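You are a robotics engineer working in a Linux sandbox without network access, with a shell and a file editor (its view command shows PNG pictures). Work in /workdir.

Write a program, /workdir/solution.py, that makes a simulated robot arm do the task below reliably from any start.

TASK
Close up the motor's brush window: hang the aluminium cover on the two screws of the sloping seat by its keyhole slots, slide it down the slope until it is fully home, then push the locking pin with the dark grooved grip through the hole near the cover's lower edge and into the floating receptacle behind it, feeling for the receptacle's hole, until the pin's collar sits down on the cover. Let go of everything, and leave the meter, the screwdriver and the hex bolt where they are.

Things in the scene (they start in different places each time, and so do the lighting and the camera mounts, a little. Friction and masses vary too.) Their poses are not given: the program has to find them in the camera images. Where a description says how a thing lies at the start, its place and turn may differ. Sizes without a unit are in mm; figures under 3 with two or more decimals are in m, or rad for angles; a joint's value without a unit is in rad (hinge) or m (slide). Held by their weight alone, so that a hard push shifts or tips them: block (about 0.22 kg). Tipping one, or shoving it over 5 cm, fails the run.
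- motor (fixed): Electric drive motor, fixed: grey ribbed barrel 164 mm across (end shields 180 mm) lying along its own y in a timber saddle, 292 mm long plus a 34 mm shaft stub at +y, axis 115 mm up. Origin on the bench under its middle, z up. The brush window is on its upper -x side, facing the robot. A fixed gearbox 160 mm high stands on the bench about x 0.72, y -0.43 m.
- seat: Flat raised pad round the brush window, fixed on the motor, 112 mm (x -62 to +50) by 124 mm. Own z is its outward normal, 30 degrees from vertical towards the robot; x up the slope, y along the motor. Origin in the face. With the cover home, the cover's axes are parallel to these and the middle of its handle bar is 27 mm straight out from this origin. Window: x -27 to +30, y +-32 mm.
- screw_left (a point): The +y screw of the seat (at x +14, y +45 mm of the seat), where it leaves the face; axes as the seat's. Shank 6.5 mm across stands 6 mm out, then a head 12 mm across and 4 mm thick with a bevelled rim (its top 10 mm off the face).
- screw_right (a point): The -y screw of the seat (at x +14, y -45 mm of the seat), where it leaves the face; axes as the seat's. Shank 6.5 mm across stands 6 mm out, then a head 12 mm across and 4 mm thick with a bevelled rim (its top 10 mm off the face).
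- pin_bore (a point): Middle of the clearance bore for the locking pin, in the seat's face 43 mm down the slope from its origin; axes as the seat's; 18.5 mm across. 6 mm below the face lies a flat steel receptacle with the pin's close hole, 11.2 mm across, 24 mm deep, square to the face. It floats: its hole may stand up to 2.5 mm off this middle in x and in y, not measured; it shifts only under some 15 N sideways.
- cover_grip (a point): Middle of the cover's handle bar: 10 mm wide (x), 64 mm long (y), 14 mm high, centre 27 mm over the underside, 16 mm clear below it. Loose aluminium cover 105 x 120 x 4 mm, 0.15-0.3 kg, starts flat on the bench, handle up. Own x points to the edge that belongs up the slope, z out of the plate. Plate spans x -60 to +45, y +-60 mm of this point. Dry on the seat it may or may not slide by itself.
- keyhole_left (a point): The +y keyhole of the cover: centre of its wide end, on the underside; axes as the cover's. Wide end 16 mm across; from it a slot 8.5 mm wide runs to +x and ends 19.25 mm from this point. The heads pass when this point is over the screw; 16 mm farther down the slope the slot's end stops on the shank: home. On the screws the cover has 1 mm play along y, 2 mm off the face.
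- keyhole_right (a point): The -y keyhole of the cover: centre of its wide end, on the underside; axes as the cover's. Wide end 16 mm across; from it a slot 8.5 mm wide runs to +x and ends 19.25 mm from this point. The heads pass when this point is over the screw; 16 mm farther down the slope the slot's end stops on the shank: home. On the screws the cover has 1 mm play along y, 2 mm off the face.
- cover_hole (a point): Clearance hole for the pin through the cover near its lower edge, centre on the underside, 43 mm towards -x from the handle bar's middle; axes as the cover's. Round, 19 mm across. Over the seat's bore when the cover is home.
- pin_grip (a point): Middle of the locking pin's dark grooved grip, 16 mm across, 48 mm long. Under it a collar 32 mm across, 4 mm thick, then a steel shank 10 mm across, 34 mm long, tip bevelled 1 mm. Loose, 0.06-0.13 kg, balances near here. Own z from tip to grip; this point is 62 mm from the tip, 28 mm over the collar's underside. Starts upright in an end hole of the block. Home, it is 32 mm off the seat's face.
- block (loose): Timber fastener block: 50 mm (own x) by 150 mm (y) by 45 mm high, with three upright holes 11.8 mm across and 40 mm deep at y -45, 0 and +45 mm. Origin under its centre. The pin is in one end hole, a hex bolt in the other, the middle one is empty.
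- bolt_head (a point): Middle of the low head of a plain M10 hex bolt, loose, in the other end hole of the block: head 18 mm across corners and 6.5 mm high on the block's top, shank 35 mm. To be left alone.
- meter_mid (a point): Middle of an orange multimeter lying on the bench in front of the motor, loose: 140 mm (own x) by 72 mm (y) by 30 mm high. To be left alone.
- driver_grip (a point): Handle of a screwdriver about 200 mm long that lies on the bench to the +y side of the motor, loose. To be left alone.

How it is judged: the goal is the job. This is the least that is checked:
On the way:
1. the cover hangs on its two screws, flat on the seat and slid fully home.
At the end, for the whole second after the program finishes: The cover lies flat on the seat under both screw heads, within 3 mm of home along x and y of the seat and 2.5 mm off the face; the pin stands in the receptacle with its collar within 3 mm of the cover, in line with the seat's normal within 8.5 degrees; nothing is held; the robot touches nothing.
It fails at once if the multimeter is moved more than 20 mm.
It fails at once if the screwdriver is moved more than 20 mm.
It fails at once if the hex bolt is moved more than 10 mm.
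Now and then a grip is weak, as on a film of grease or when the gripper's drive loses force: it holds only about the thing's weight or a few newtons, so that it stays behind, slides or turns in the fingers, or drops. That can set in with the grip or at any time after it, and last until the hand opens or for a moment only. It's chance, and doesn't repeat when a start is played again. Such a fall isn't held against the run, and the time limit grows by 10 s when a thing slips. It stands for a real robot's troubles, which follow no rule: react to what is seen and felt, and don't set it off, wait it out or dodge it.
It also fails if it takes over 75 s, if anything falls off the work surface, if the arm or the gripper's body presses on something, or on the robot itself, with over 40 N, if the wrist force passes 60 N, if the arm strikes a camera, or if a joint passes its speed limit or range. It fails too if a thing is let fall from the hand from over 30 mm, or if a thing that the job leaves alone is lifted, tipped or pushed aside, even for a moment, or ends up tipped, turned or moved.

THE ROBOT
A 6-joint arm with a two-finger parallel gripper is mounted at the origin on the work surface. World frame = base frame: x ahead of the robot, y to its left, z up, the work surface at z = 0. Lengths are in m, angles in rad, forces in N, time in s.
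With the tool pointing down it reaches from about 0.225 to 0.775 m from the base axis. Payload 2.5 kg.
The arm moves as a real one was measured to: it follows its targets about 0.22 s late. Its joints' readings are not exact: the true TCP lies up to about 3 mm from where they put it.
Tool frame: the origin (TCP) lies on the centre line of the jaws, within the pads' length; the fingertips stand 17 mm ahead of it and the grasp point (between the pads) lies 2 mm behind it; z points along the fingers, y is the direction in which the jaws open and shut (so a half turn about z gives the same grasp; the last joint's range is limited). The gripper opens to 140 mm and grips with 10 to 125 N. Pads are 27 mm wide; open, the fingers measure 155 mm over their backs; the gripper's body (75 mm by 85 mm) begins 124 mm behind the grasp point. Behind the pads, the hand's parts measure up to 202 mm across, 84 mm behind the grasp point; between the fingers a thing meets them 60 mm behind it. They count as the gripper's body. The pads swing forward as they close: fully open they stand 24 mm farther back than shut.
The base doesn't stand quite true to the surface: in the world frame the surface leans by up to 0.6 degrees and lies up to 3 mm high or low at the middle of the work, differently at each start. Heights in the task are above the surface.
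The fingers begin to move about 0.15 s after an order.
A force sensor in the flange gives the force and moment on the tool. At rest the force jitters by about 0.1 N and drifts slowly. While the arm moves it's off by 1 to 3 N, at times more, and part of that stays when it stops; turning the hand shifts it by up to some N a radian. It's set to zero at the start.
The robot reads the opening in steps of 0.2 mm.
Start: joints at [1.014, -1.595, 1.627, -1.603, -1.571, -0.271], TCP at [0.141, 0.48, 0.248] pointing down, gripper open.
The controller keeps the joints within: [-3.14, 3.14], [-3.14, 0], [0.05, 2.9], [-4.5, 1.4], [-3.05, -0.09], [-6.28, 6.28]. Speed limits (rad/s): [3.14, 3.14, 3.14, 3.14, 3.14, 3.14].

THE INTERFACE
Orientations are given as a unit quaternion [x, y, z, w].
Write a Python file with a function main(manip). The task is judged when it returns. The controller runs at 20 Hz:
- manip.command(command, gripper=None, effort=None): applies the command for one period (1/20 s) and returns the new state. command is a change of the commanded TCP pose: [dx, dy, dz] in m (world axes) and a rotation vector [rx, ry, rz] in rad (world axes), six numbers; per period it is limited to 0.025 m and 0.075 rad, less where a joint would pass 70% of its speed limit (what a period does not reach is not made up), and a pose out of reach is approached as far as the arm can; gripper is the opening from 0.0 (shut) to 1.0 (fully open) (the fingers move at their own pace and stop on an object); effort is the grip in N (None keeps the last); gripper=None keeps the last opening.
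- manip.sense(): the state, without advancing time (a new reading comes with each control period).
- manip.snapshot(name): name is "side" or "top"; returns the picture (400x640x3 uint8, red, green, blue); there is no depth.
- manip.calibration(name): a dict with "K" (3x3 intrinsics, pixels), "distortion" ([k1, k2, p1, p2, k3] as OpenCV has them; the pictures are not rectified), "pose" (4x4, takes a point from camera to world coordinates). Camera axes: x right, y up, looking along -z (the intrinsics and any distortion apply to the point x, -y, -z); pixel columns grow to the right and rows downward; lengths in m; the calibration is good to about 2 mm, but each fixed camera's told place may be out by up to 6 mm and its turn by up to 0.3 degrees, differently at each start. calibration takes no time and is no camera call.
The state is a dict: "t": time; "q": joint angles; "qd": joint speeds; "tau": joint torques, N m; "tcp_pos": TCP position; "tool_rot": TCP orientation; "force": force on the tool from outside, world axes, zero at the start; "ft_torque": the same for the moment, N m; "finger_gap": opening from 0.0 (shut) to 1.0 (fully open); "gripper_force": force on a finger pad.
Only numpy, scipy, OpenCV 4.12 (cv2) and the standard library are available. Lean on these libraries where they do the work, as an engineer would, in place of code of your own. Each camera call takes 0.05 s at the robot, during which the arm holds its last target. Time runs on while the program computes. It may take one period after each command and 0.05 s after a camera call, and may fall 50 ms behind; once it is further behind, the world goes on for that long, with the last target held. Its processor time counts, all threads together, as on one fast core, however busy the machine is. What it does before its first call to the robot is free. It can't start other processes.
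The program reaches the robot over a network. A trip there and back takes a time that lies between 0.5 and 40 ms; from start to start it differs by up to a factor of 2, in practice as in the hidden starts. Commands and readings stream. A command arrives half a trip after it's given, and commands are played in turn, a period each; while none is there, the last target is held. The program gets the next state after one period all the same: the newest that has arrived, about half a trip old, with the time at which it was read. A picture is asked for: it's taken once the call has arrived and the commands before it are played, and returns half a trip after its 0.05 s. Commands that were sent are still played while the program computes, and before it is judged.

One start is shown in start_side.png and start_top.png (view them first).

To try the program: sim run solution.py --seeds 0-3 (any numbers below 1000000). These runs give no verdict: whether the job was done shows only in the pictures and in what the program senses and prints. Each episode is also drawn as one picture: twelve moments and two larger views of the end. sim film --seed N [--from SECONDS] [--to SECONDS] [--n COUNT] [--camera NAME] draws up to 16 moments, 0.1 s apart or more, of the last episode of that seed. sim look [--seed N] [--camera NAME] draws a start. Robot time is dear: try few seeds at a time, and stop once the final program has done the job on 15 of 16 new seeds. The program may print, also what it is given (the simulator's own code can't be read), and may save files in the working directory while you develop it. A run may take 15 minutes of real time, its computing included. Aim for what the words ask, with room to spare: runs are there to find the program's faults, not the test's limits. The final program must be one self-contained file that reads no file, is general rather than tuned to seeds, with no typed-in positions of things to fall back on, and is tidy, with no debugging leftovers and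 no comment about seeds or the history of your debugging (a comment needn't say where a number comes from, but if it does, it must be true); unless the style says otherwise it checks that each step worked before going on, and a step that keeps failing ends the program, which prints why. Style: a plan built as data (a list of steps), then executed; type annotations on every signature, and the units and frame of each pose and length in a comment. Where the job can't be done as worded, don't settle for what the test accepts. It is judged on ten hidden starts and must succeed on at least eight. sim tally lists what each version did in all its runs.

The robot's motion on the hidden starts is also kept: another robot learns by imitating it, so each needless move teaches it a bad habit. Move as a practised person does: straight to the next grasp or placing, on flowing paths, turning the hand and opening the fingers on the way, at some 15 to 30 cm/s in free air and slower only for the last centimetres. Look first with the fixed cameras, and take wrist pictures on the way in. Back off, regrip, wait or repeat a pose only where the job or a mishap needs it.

View /workdir/start_side.png

View /workdir/start_top.png

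```bash
cd /workdir; ls -la; sim --help; sim run --help; sim look --help; sim film --help; nproc; python3 -c "import cv2,scipy,numpy;print(cv2.__version__,scipy.__version__,numpy.__version__)"; pip list 2>/dev/null
```

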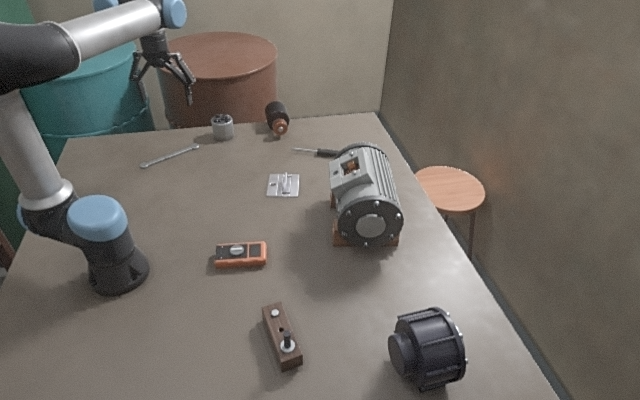

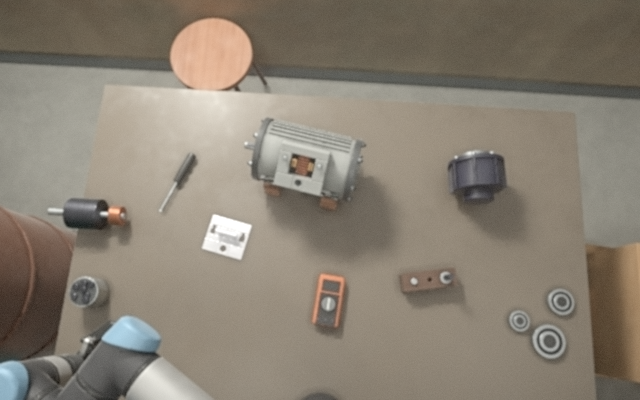

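```text
total 676
drwxr-xr-x  3 agent agent   4096 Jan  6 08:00 .
drwxr-xr-x 23 root  root    4096 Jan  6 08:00 ..
drwxr-xr-x  2 agent agent   4096 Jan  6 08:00 pics
-rw-r--r--  1 agent agent 357338 Jan  1  1970 start_side.png
-rw-r--r--  1 agent agent 316891 Jan  1  1970 start_top.png
usage: sim [-h] {run,look,film,tally} ...

positional arguments:
  {run,look,film,tally}

options:
  -h, --help            show this help message and exit
usage: sim run [-h] [--seeds SEEDS] [--film] program

positional arguments:
  program

options:
  -h, --help     show this help message and exit
  --seeds SEEDS
  --film
usage: sim look [-h] [--seed SEED] [--camera CAMERA]

options:
  -h, --help       show this help message and exit
  --seed SEED
  --camera CAMERA
usage: sim film [-h] [--seed SEED] [--from START] [--to STOP] [--n N]
                [--camera CAMERA]

options:
  -h, --help       show this help message and exit
  --seed SEED
  --from START
  --to STOP
  --n N
  --camera CAMERA
4
4.12.0 1.16.1 2.3.5
```

```bash
cd /workdir; mkdir -p data; cat > grab.py <<'E'
import numpy as np, pickle, time, os
def main(manip):
    s=manip.sense()
    d={'state':s}
    for n in ('side','top'):
        d[n]=[manip.snapshot(n) for _ in range(3)]
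        d[n+'_cal']=manip.calibration(n)
    print(s); print(d['side_cal'],d['top_cal'])
    k=len(os.listdir('data'))
    pickle.dump(d,open(f'data/g_{time.time():.3f}.pkl','wb'))
E
time sim run grab.py --seeds 0-1; ls -la data pics; sim look --seed 2; sim tally
```

```text
seed 0: ran (1.69 s)
  peaks (forces smoothed over 0.04 s; joint_speed as a share of its limit): {'wrist_N': 0.03, 'joint_speed': 0.0}
  printed:
    {'t': 0.0, 'q': array([ 1.0137  , -1.5945  ,  1.6272  , -1.6035  , -1.5708  , -0.271308]), 'qd': array([ 2.96604439e-04, -3.19521296e-04, -6.34272808e-04, -2.42946774e-04,
           -5.75219963e-04,  3.46886428e-05]), 'tau': array([ 7.42380313e-03, -2.27394295e+01, -2.36924008e+01, -2.63671946e+00,
           -8.79494706e-03,  3.24677162e-03]), 'tcp_pos': array([0.14095868, 0.47972811, 0.24819886]), 'tool_rot': array([8.00597867e-01, 5.99202015e-01, 2.37771052e-06, 1.04532796e-06]), 'force': array([0., 0., 0.]), 'ft_torque': array([-4.01364811e-05, -5.64733112e-04,  3.41612933e-04]), 'gripper_force': 0.0, 'finger_gap': 0.9997499999999999}
    {'K': array([[422.07102391,   0.        , 315.38016053],
           [  0.        , 422.07102391, 197.84637063],
           [  0.        ,   0.        ,   1.        ]]), 'distortion': array([0.00886196, 0.        , 0.        , 0.        , 0.        ]), 'pose': array([[ 0.98011867,  0.12192362, -0.1565312 ,  0.36349052],
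           [-0.19834819,  0.62211729, -0.75738239, -0.83143283],
           [ 0.00503796,  0.7733723 ,  0.6339321 ,  0.86697554],
           [ 0.        ,  0.        ,  0.        ,  1.        ]])} {'K': array([[442.22110802,   0.        , 310.67701491],
           [  0.        , 442.22110802, 209.49878236],
           [  0.        ,   0.        ,   1.        ]]), 'distortion': array([-0.01252691,  0.        ,  0.        ,  0.        ,  0.        ]), 'pose': array([[-0.02390731,  0.9733847 , -0.22792688,  0.27973592],
           [-0.99968332, -0.02506826, -0.00219949,  0.02638601],
           [-0.00785468,  0.22780212,  0.97367577,  1.25851593],
           [ 0.        ,  0.        ,  0.        ,  1.        ]])}
seed 1: ran (1.7 s)
  peaks (forces smoothed over 0.04 s; joint_speed as a share of its limit): {'wrist_N': 0.02, 'joint_speed': 0.0}
  printed:
    {'t': 0.0, 'q': array([ 1.0137  , -1.5945  ,  1.6272  , -1.6035  , -1.5708  , -0.271296]), 'qd': array([-0.00034289,  0.00012248, -0.00097829,  0.00018825,  0.00017983,
            0.00016364]), 'tau': array([-2.29268243e-01, -2.23425477e+01, -2.37139366e+01, -2.65355169e+00,
           -7.10415839e-03,  7.39177313e-03]), 'tcp_pos': array([0.14095868, 0.47972811, 0.24819886]), 'tool_rot': array([8.00601463e-01, 5.99197211e-01, 2.37771679e-06, 1.04531370e-06]), 'force': array([0., 0., 0.]), 'ft_torque': array([0.00654558, 0.00436347, 0.00246645]), 'gripper_force': 0.0, 'finger_gap': 0.9997499999999999}
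    {'K': array([[422.07102391,   0.        , 315.38016053],
           [  0.        , 422.07102391, 197.84637063],
           [  0.        ,   0.        ,   1.        ]]), 'distortion': array([0.00886196, 0.        , 0.        , 0.        , 0.        ]), 'pose': array([[ 0.97496829,  0.16519156, -0.14882397,  0.37023313],
           [-0.22036244,  0.62874098, -0.74573801, -0.81178017],
           [-0.0296179 ,  0.75986613,  0.64940453,  0.88524675],
           [ 0.        ,  0.        ,  0.        ,  1.        ]])} {'K': array([[442.22110802,   0.        , 310.67701491],
           [  0.        , 442.22110802, 209.49878236],
           [  0.        ,   0.        ,   1.        ]]), 'distortion': array([-0.01252691,  0.        ,  0.        ,  0.        ,  0.        ]), 'pose': array([[-3.83468433e-02,  9.73022333e-01, -2.27501778e-01,
             2.72598712e-01],
           [-9.99222839e-01, -3.94169096e-02, -1.60402043e-04,
             4.46640769e-02],
           [-9.12349180e-03,  2.27318822e-01,  9.73777652e-01,
             1.27898957e+00],
           [ 0.00000000e+00,  0.00000000e+00,  0.00000000e+00,
             1.00000000e+00]])}
2 run
data:
total 9016
drwxr-xr-x 2 agent agent    4096 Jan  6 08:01 .
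drwxr-xr-x 4 agent agent    4096 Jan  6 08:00 ..
-rw-r--r-- 1 agent agent 4609780 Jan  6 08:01 g_1799222461.469.pkl
-rw-r--r-- 1 agent agent 4609780 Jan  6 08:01 g_1799222461.661.pkl

pics:
total 8
drwxr-xr-x 2 agent agent 4096 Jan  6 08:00 .
drwxr-xr-x 4 agent agent 4096 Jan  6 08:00 ..
picture: /workdir/pics/look_1.png
version 1, grab.py: 2 runs, on seeds 0-1; peak wrist force 0 N, highest fall 0 mm, largest shift of a thing to be left alone 0 mm
The program as it stands hasn't run.

real	0m6.782s
user	0m0.037s
sys	0m0.008s
```

```bash
cd /workdir; sed -i 's/    print(s).*//' grab.py; sim run grab.py --seeds 2-11 | tail -3; i=0; for f in $(ls data/g_*); do mv $f data/s$i.pkl; i=$((i+1)); done
cat > v.py <<'E'
import pickle,cv2,numpy as np
D=[pickle.load(open(f'data/s{i}.pkl','rb')) for i in range(12)]
for n in('top','side'):
    im=np.vstack([np.hstack([D[r*3+c][n][0] for c in range(3)]) for r in range(4)])
    cv2.imwrite(f'pics/all_{n}.png',im[...,::-1])
print(np.std(D[0]['top'][0].astype(float)-D[0]['top'][1]),np.std(D[0]['side'][0].astype(float)-D[0]['side'][1]))
E
python3 v.py
```

View /workdir/pics/all_top.png

View /workdir/pics/all_side.png

View /workdir/pics/look_1.png

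```text
seed 11: ran (1.68 s)
  peaks (forces smoothed over 0.04 s; joint_speed as a share of its limit): {'wrist_N': 0.04, 'joint_speed': 0.0}
10 run
2.6020666353898694 3.476592215802066
```

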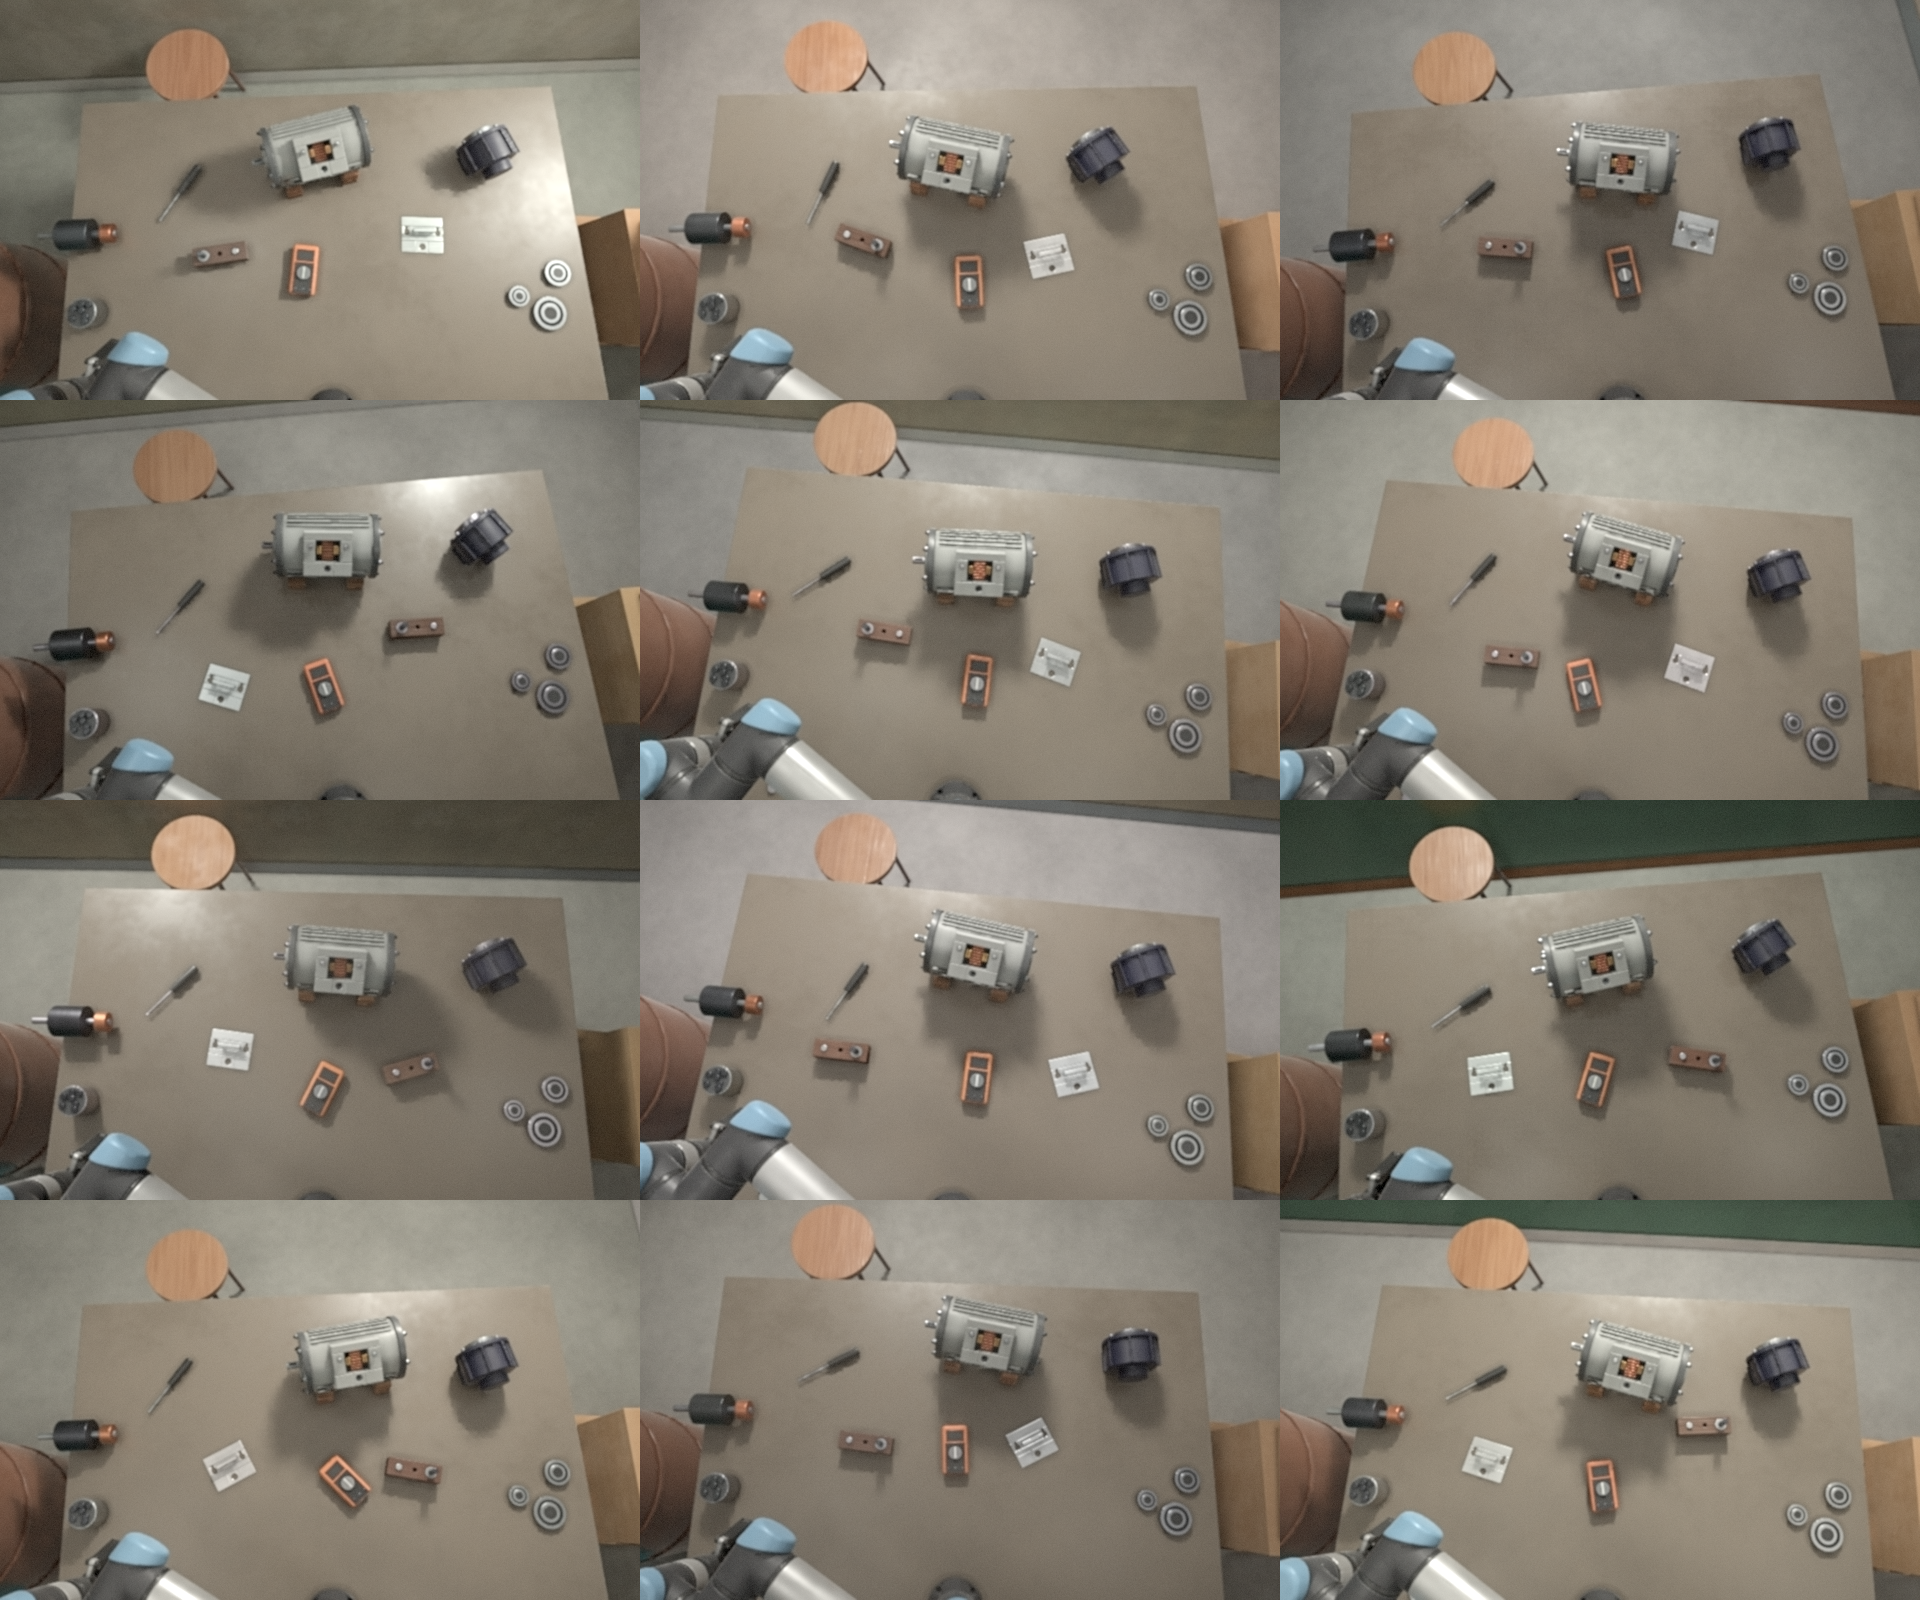

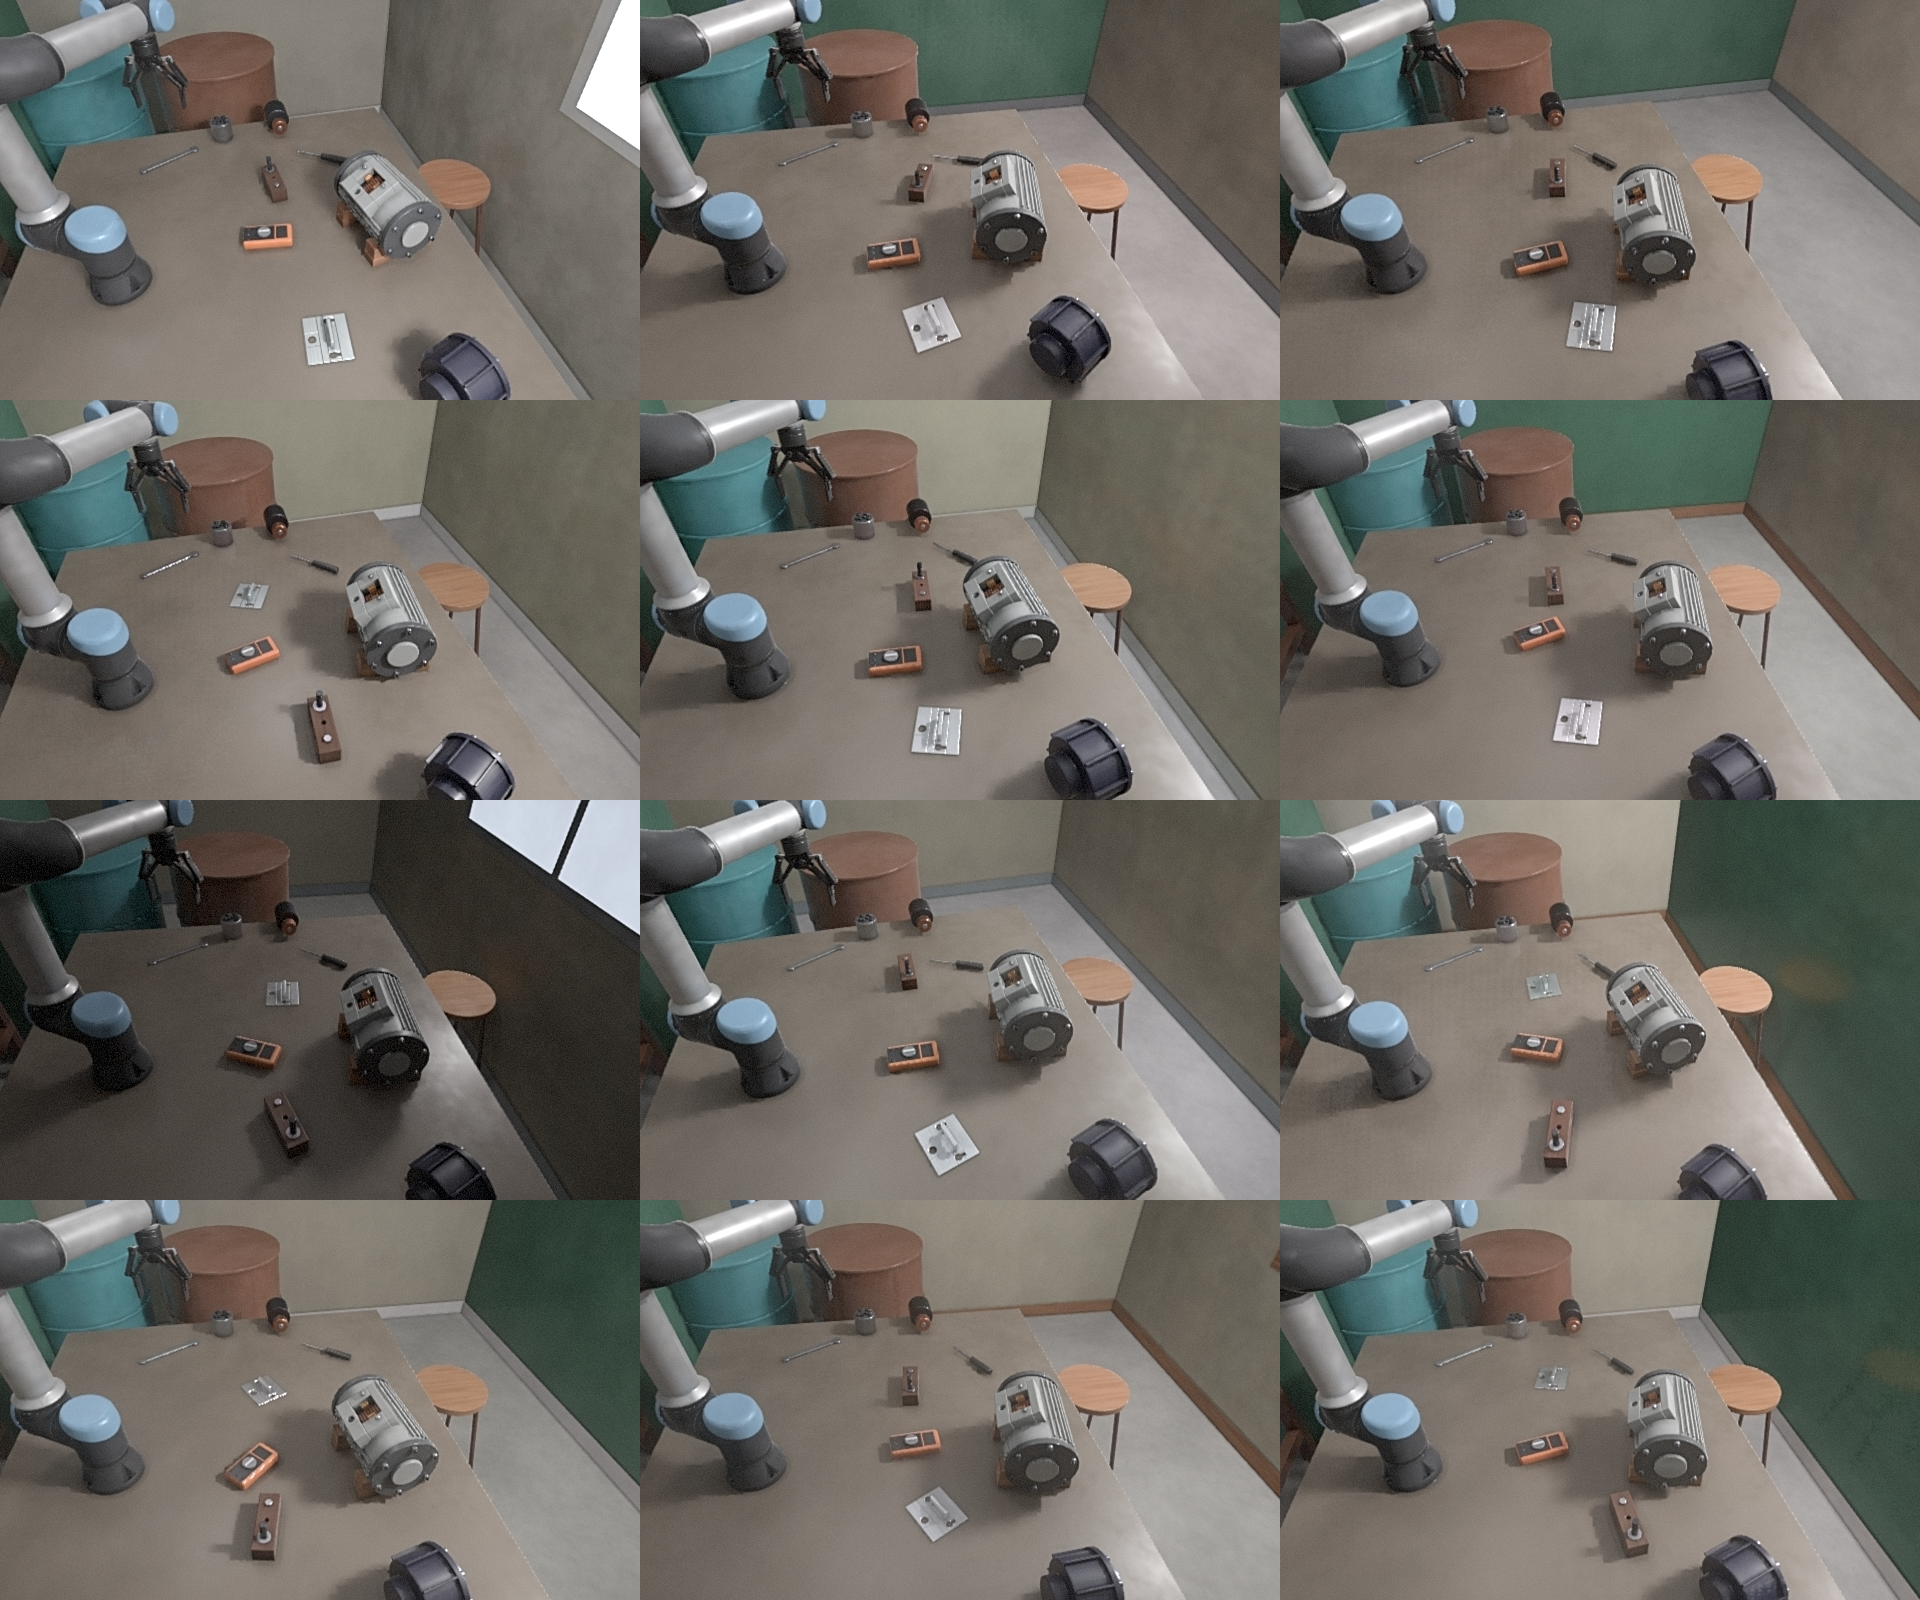

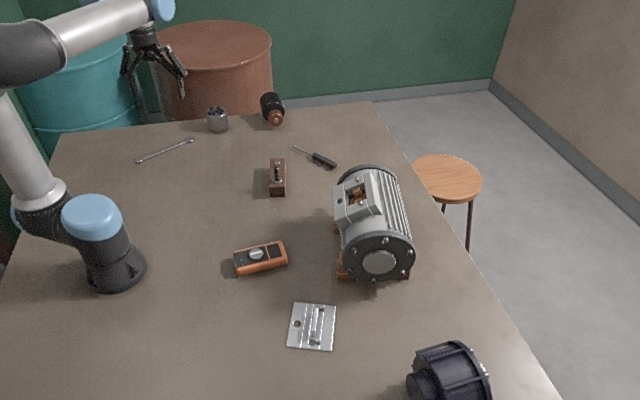

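```bash
cd /workdir; cat > v.py <<'E'
import pickle,cv2,numpy as np
D=[pickle.load(open(f'data/s{i}.pkl','rb')) for i in range(12)]
def crop(i,n,x,y,r=45,s=7):
    im=np.mean(D[i][n],0).astype(np.uint8)
    return cv2.resize(im[y-r:y+r,x-r:x+r],None,fx=s,fy=s,interpolation=cv2.INTER_CUBIC)
rows=[[crop(0,'top',318,152),crop(0,'top',422,235),crop(0,'top',220,254)],
[crop(0,'side',372,185),crop(0,'side',328,338),crop(0,'side',272,180)],
[crop(3,'side',372,195),crop(3,'side',250,195),crop(3,'side',322,325)]]
cv2.imwrite('pics/z.png',np.vstack([np.hstack(r) for r in rows])[...,::-1])
E
python3 v.py
```

View /workdir/pics/z.png

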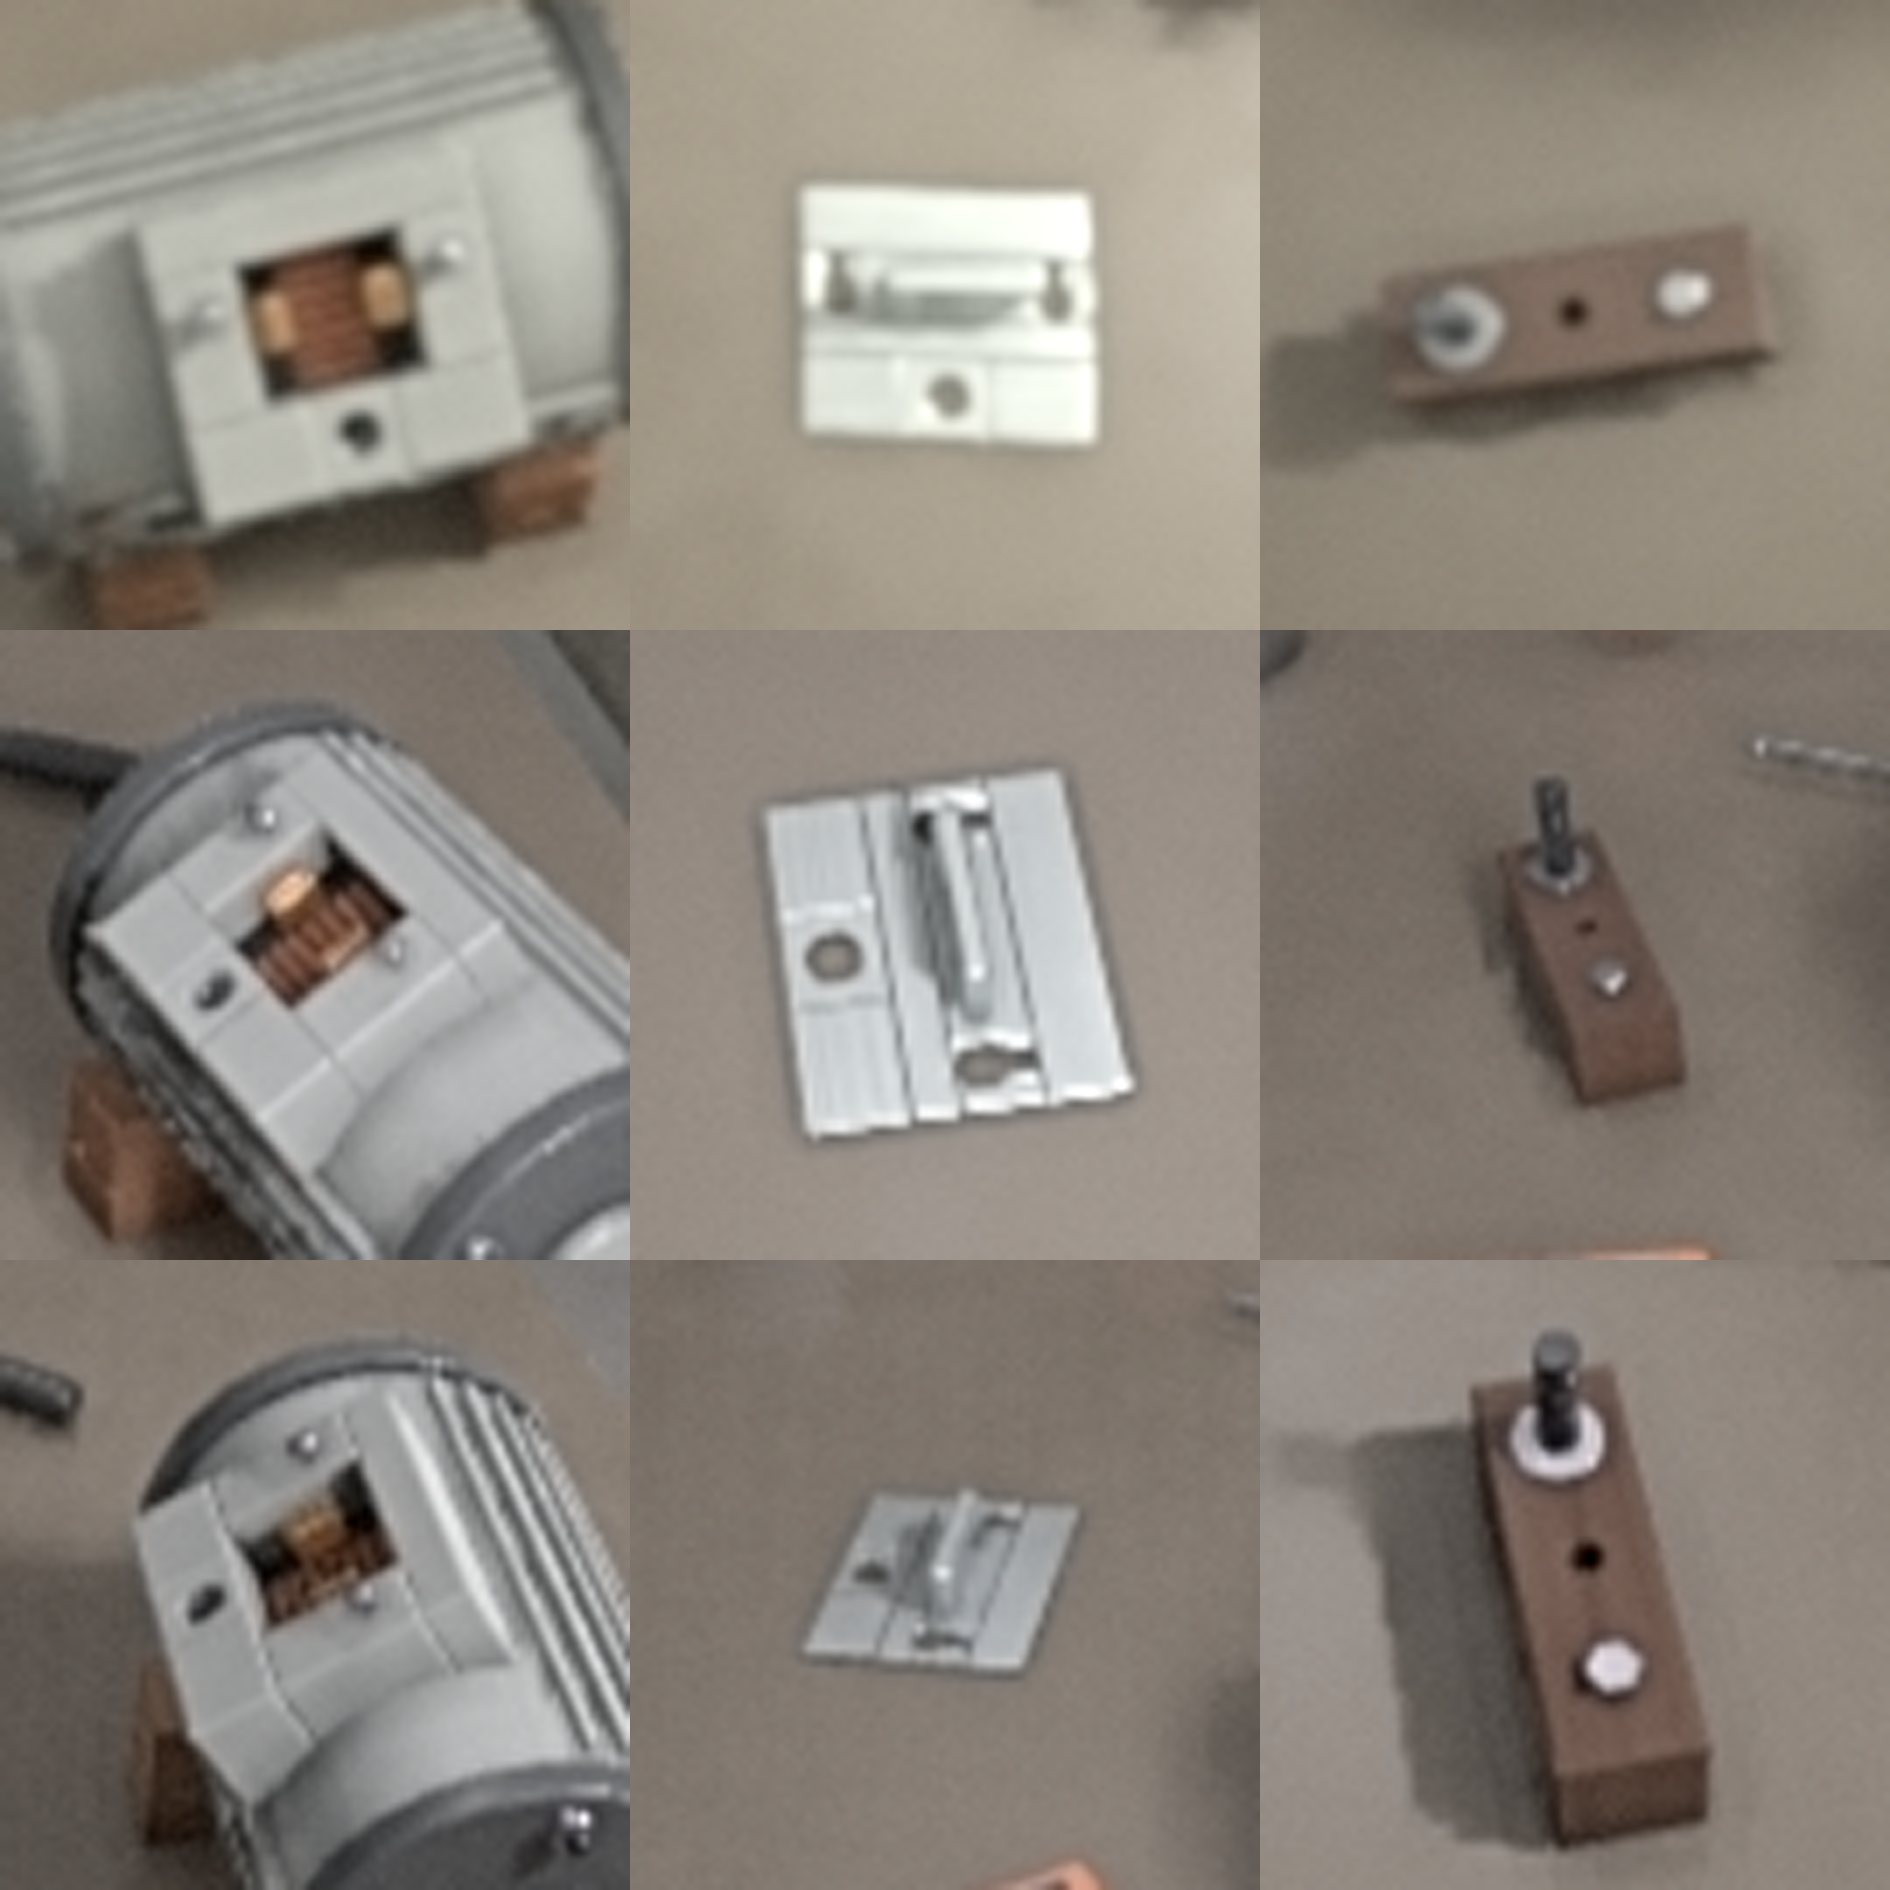

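```bash
cd /workdir; cat > vis.py <<'E'
from __future__ import annotations
from dataclasses import dataclass, field
import cv2
import numpy as np
from scipy.ndimage import map_coordinates, gaussian_filter1d
from scipy.optimize import least_squares
from scipy.spatial.transform import Rotation as Rot
Array = np.ndarray
cv2.setNumThreads(1)
MM=1e-3
SEAT_Z=0.198
SLOPE=np.radians(30)

def pose(p=(0,0,0), rv=(0,0,0)):
    T=np.eye(4); T[:3,:3]=cv2.Rodrigues(np.array(rv,float))[0]; T[:3,3]=p
    return T
def apply(T,P): return P@T[:3,:3].T+T[:3,3]

class Camera:
    def __init__(s,cal):
        s.K=np.array(cal['K'],float); s.dist=np.array(cal['distortion'],float)
        s.told=np.array(cal['pose'])@np.diag([1.,-1,-1,1]); s.T=s.told
    def project(s,P,T=None):
        T=s.T if T is None else T
        c=(P-T[:3,3])@T[:3,:3]
        xy=c[:,:2]/c[:,2:]; r2=(xy**2).sum(1,keepdims=True)
        xy=xy*(1+r2*(s.dist[0]+r2*s.dist[1]))
        return xy@s.K[:2,:2].T+s.K[:2,2]

CELL=4*MM
XS=np.arange(0.15,0.88,CELL); YS=np.arange(-0.62,0.62,CELL)
def plan_view(cam,img,z):
    X,Y=np.meshgrid(XS,YS)
    uv=cam.project(np.c_[X.ravel(),Y.ravel(),np.full(X.size,z)]).astype(np.float32).reshape(*X.shape,2)
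    return cv2.remap(img,uv,None,cv2.INTER_LINEAR,borderMode=cv2.BORDER_REPLICATE)
def chans(img):
    l=np.log(img.astype(np.float32)+8)
    return np.dstack([l.mean(2),1.5*(l[...,0]-l[...,2])])
def rect(x0,x1,y0,y1): return np.array([[x0,y0],[x1,y0],[x1,y1],[x0,y1]],float)
def disc(x,y,r,n=20):
    a=np.arange(n)*2*np.pi/n; return np.c_[x+r*np.cos(a),y+r*np.sin(a)]
BENCH=(135,125,112)
LOOKS={
 'cover':(BENCH,80,[(rect(-60,45,-60,60),(205,205,205)),(disc(-43,0,9.5),(110,100,90))]+[(s,(120,110,100)) for y in(-45,45) for s in (disc(-2,y,8),rect(-2,17,y-4,y+4))]),
 'block':(BENCH,80,[(rect(-25,25,-75,75),(120,85,70)),(disc(0,0,6),(40,30,25)),(disc(0,45,11),(170,170,170)),(disc(0,-45,11),(170,170,170))]),
 'seat':((175,175,170),56,[(rect(-27,30,-32,32),(45,40,35)),(rect(-25,26,-16,16),(135,80,55)),(rect(-10,12,-28,28),(150,95,60)),(disc(-43,0,8),(60,60,60))]),
}
def template(name,yaw):
    bg,half,shapes=LOOKS[name]
    n=int(half*MM/CELL); S=4
    im=np.full(((2*n+1)*S,)*2+(3,),bg,np.uint8)
    R=pose(rv=(0,0,yaw))[:2,:2]
    for poly,col in shapes:
        cv2.fillPoly(im,[np.round(((poly@R.T)*MM/CELL+n+.5)*S*16-8).astype(np.int32)],col,shift=4)
    return chans(cv2.resize(im,(2*n+1,)*2,interpolation=cv2.INTER_AREA))
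YAWS={'cover':np.radians(np.arange(-180,180,7.5)),'block':np.radians(np.arange(-90,90,6)),'seat':np.radians(np.arange(-45,46,5))}
TEMPL={k:[template(k,y) for y in YAWS[k]] for k in YAWS}
def detect(name,cam,img,z):
    v=chans(plan_view(cam,img,z)); best=[]
    for yaw,t in zip(YAWS[name],TEMPL[name]):
        m=cv2.matchTemplate(v,t,cv2.TM_CCOEFF_NORMED)
        _,sc,_,(i,j)=cv2.minMaxLoc(m); n=t.shape[0]//2
        best.append((sc,XS[i+n],YS[j+n],yaw))
    return max(best),best
E
cat > t1.py <<'E'
from vis import *
import pickle,time
for i in range(12):
    d=pickle.load(open(f'data/s{i}.pkl','rb')); c=Camera(d['top_cal']); im=np.mean(d['top'],0).astype(np.float32)
    t=time.process_time(); o=[]
    for n,z in(('cover',.004),('block',.045),('seat',SEAT_Z)):
        b,al=detect(n,c,im,z)
        sec=max([a[0] for a in al if np.hypot(a[1]-b[1],a[2]-b[2])>.04 or abs(np.sin((a[3]-b[3])/2))>.4 and n=='cover']+[0])
        o.append('%s %.2f/%.2f (%.3f %.3f %4.0f)'%(n,b[0],sec,b[1],b[2],np.degrees(b[3])))
    print(i,*o,'%.2f'%(time.process_time()-t))
E
python3 t1.py
```

```text
0 cover 0.84/0.75 (0.490 -0.280   -7) block 0.46/0.45 (0.438 0.304   12) seat 0.86/0.00 (0.678 0.016   10) 0.51
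1 cover 0.90/0.77 (0.442 -0.244    7) block 0.45/0.44 (0.482 0.280  -24) seat 0.89/0.00 (0.650 0.028  -15) 0.52
2 cover 0.81/0.73 (0.486 -0.272  -22) block 0.47/0.44 (0.578 -0.132    0) seat 0.88/0.00 (0.642 -0.060  -10) 0.52
3 cover 0.92/0.78 (0.374 0.292  -22) block 0.45/0.41 (0.726 -0.036    0) seat 0.86/0.00 (0.666 -0.024   -5) 0.49
4 cover 0.88/0.77 (0.434 -0.256  -15) block 0.44/0.37 (0.666 -0.016    0) seat 0.86/0.00 (0.614 -0.008    0) 0.51
5 cover 0.89/0.76 (0.434 -0.248  -15) block 0.43/0.43 (0.602 -0.104    0) seat 0.85/0.00 (0.666 -0.024  -15) 0.49
6 cover 0.92/0.80 (0.462 0.260   -7) block 0.44/0.00 (0.698 -0.056   -6) seat 0.90/0.00 (0.642 -0.044    0) 0.48
7 cover 0.91/0.80 (0.426 -0.304   15) block 0.46/0.39 (0.734 -0.004  -12) seat 0.87/0.00 (0.670 0.004   -5) 0.50
8 cover 0.91/0.79 (0.422 0.324    7) block 0.51/0.44 (0.394 -0.260  -18) seat 0.87/0.00 (0.646 -0.016    5) 0.50
9 cover 0.88/0.79 (0.434 0.284   30) block 0.45/0.43 (0.722 -0.104    6) seat 0.86/0.00 (0.662 -0.088    0) 0.48
10 cover 0.89/0.76 (0.462 -0.208   30) block 0.45/0.00 (0.750 -0.080  -12) seat 0.89/0.00 (0.694 -0.064  -10) 0.49
11 cover 0.94/0.79 (0.410 0.344  -15) block 0.44/0.43 (0.570 -0.108   -6) seat 0.85/0.00 (0.634 -0.048  -15) 0.47
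```

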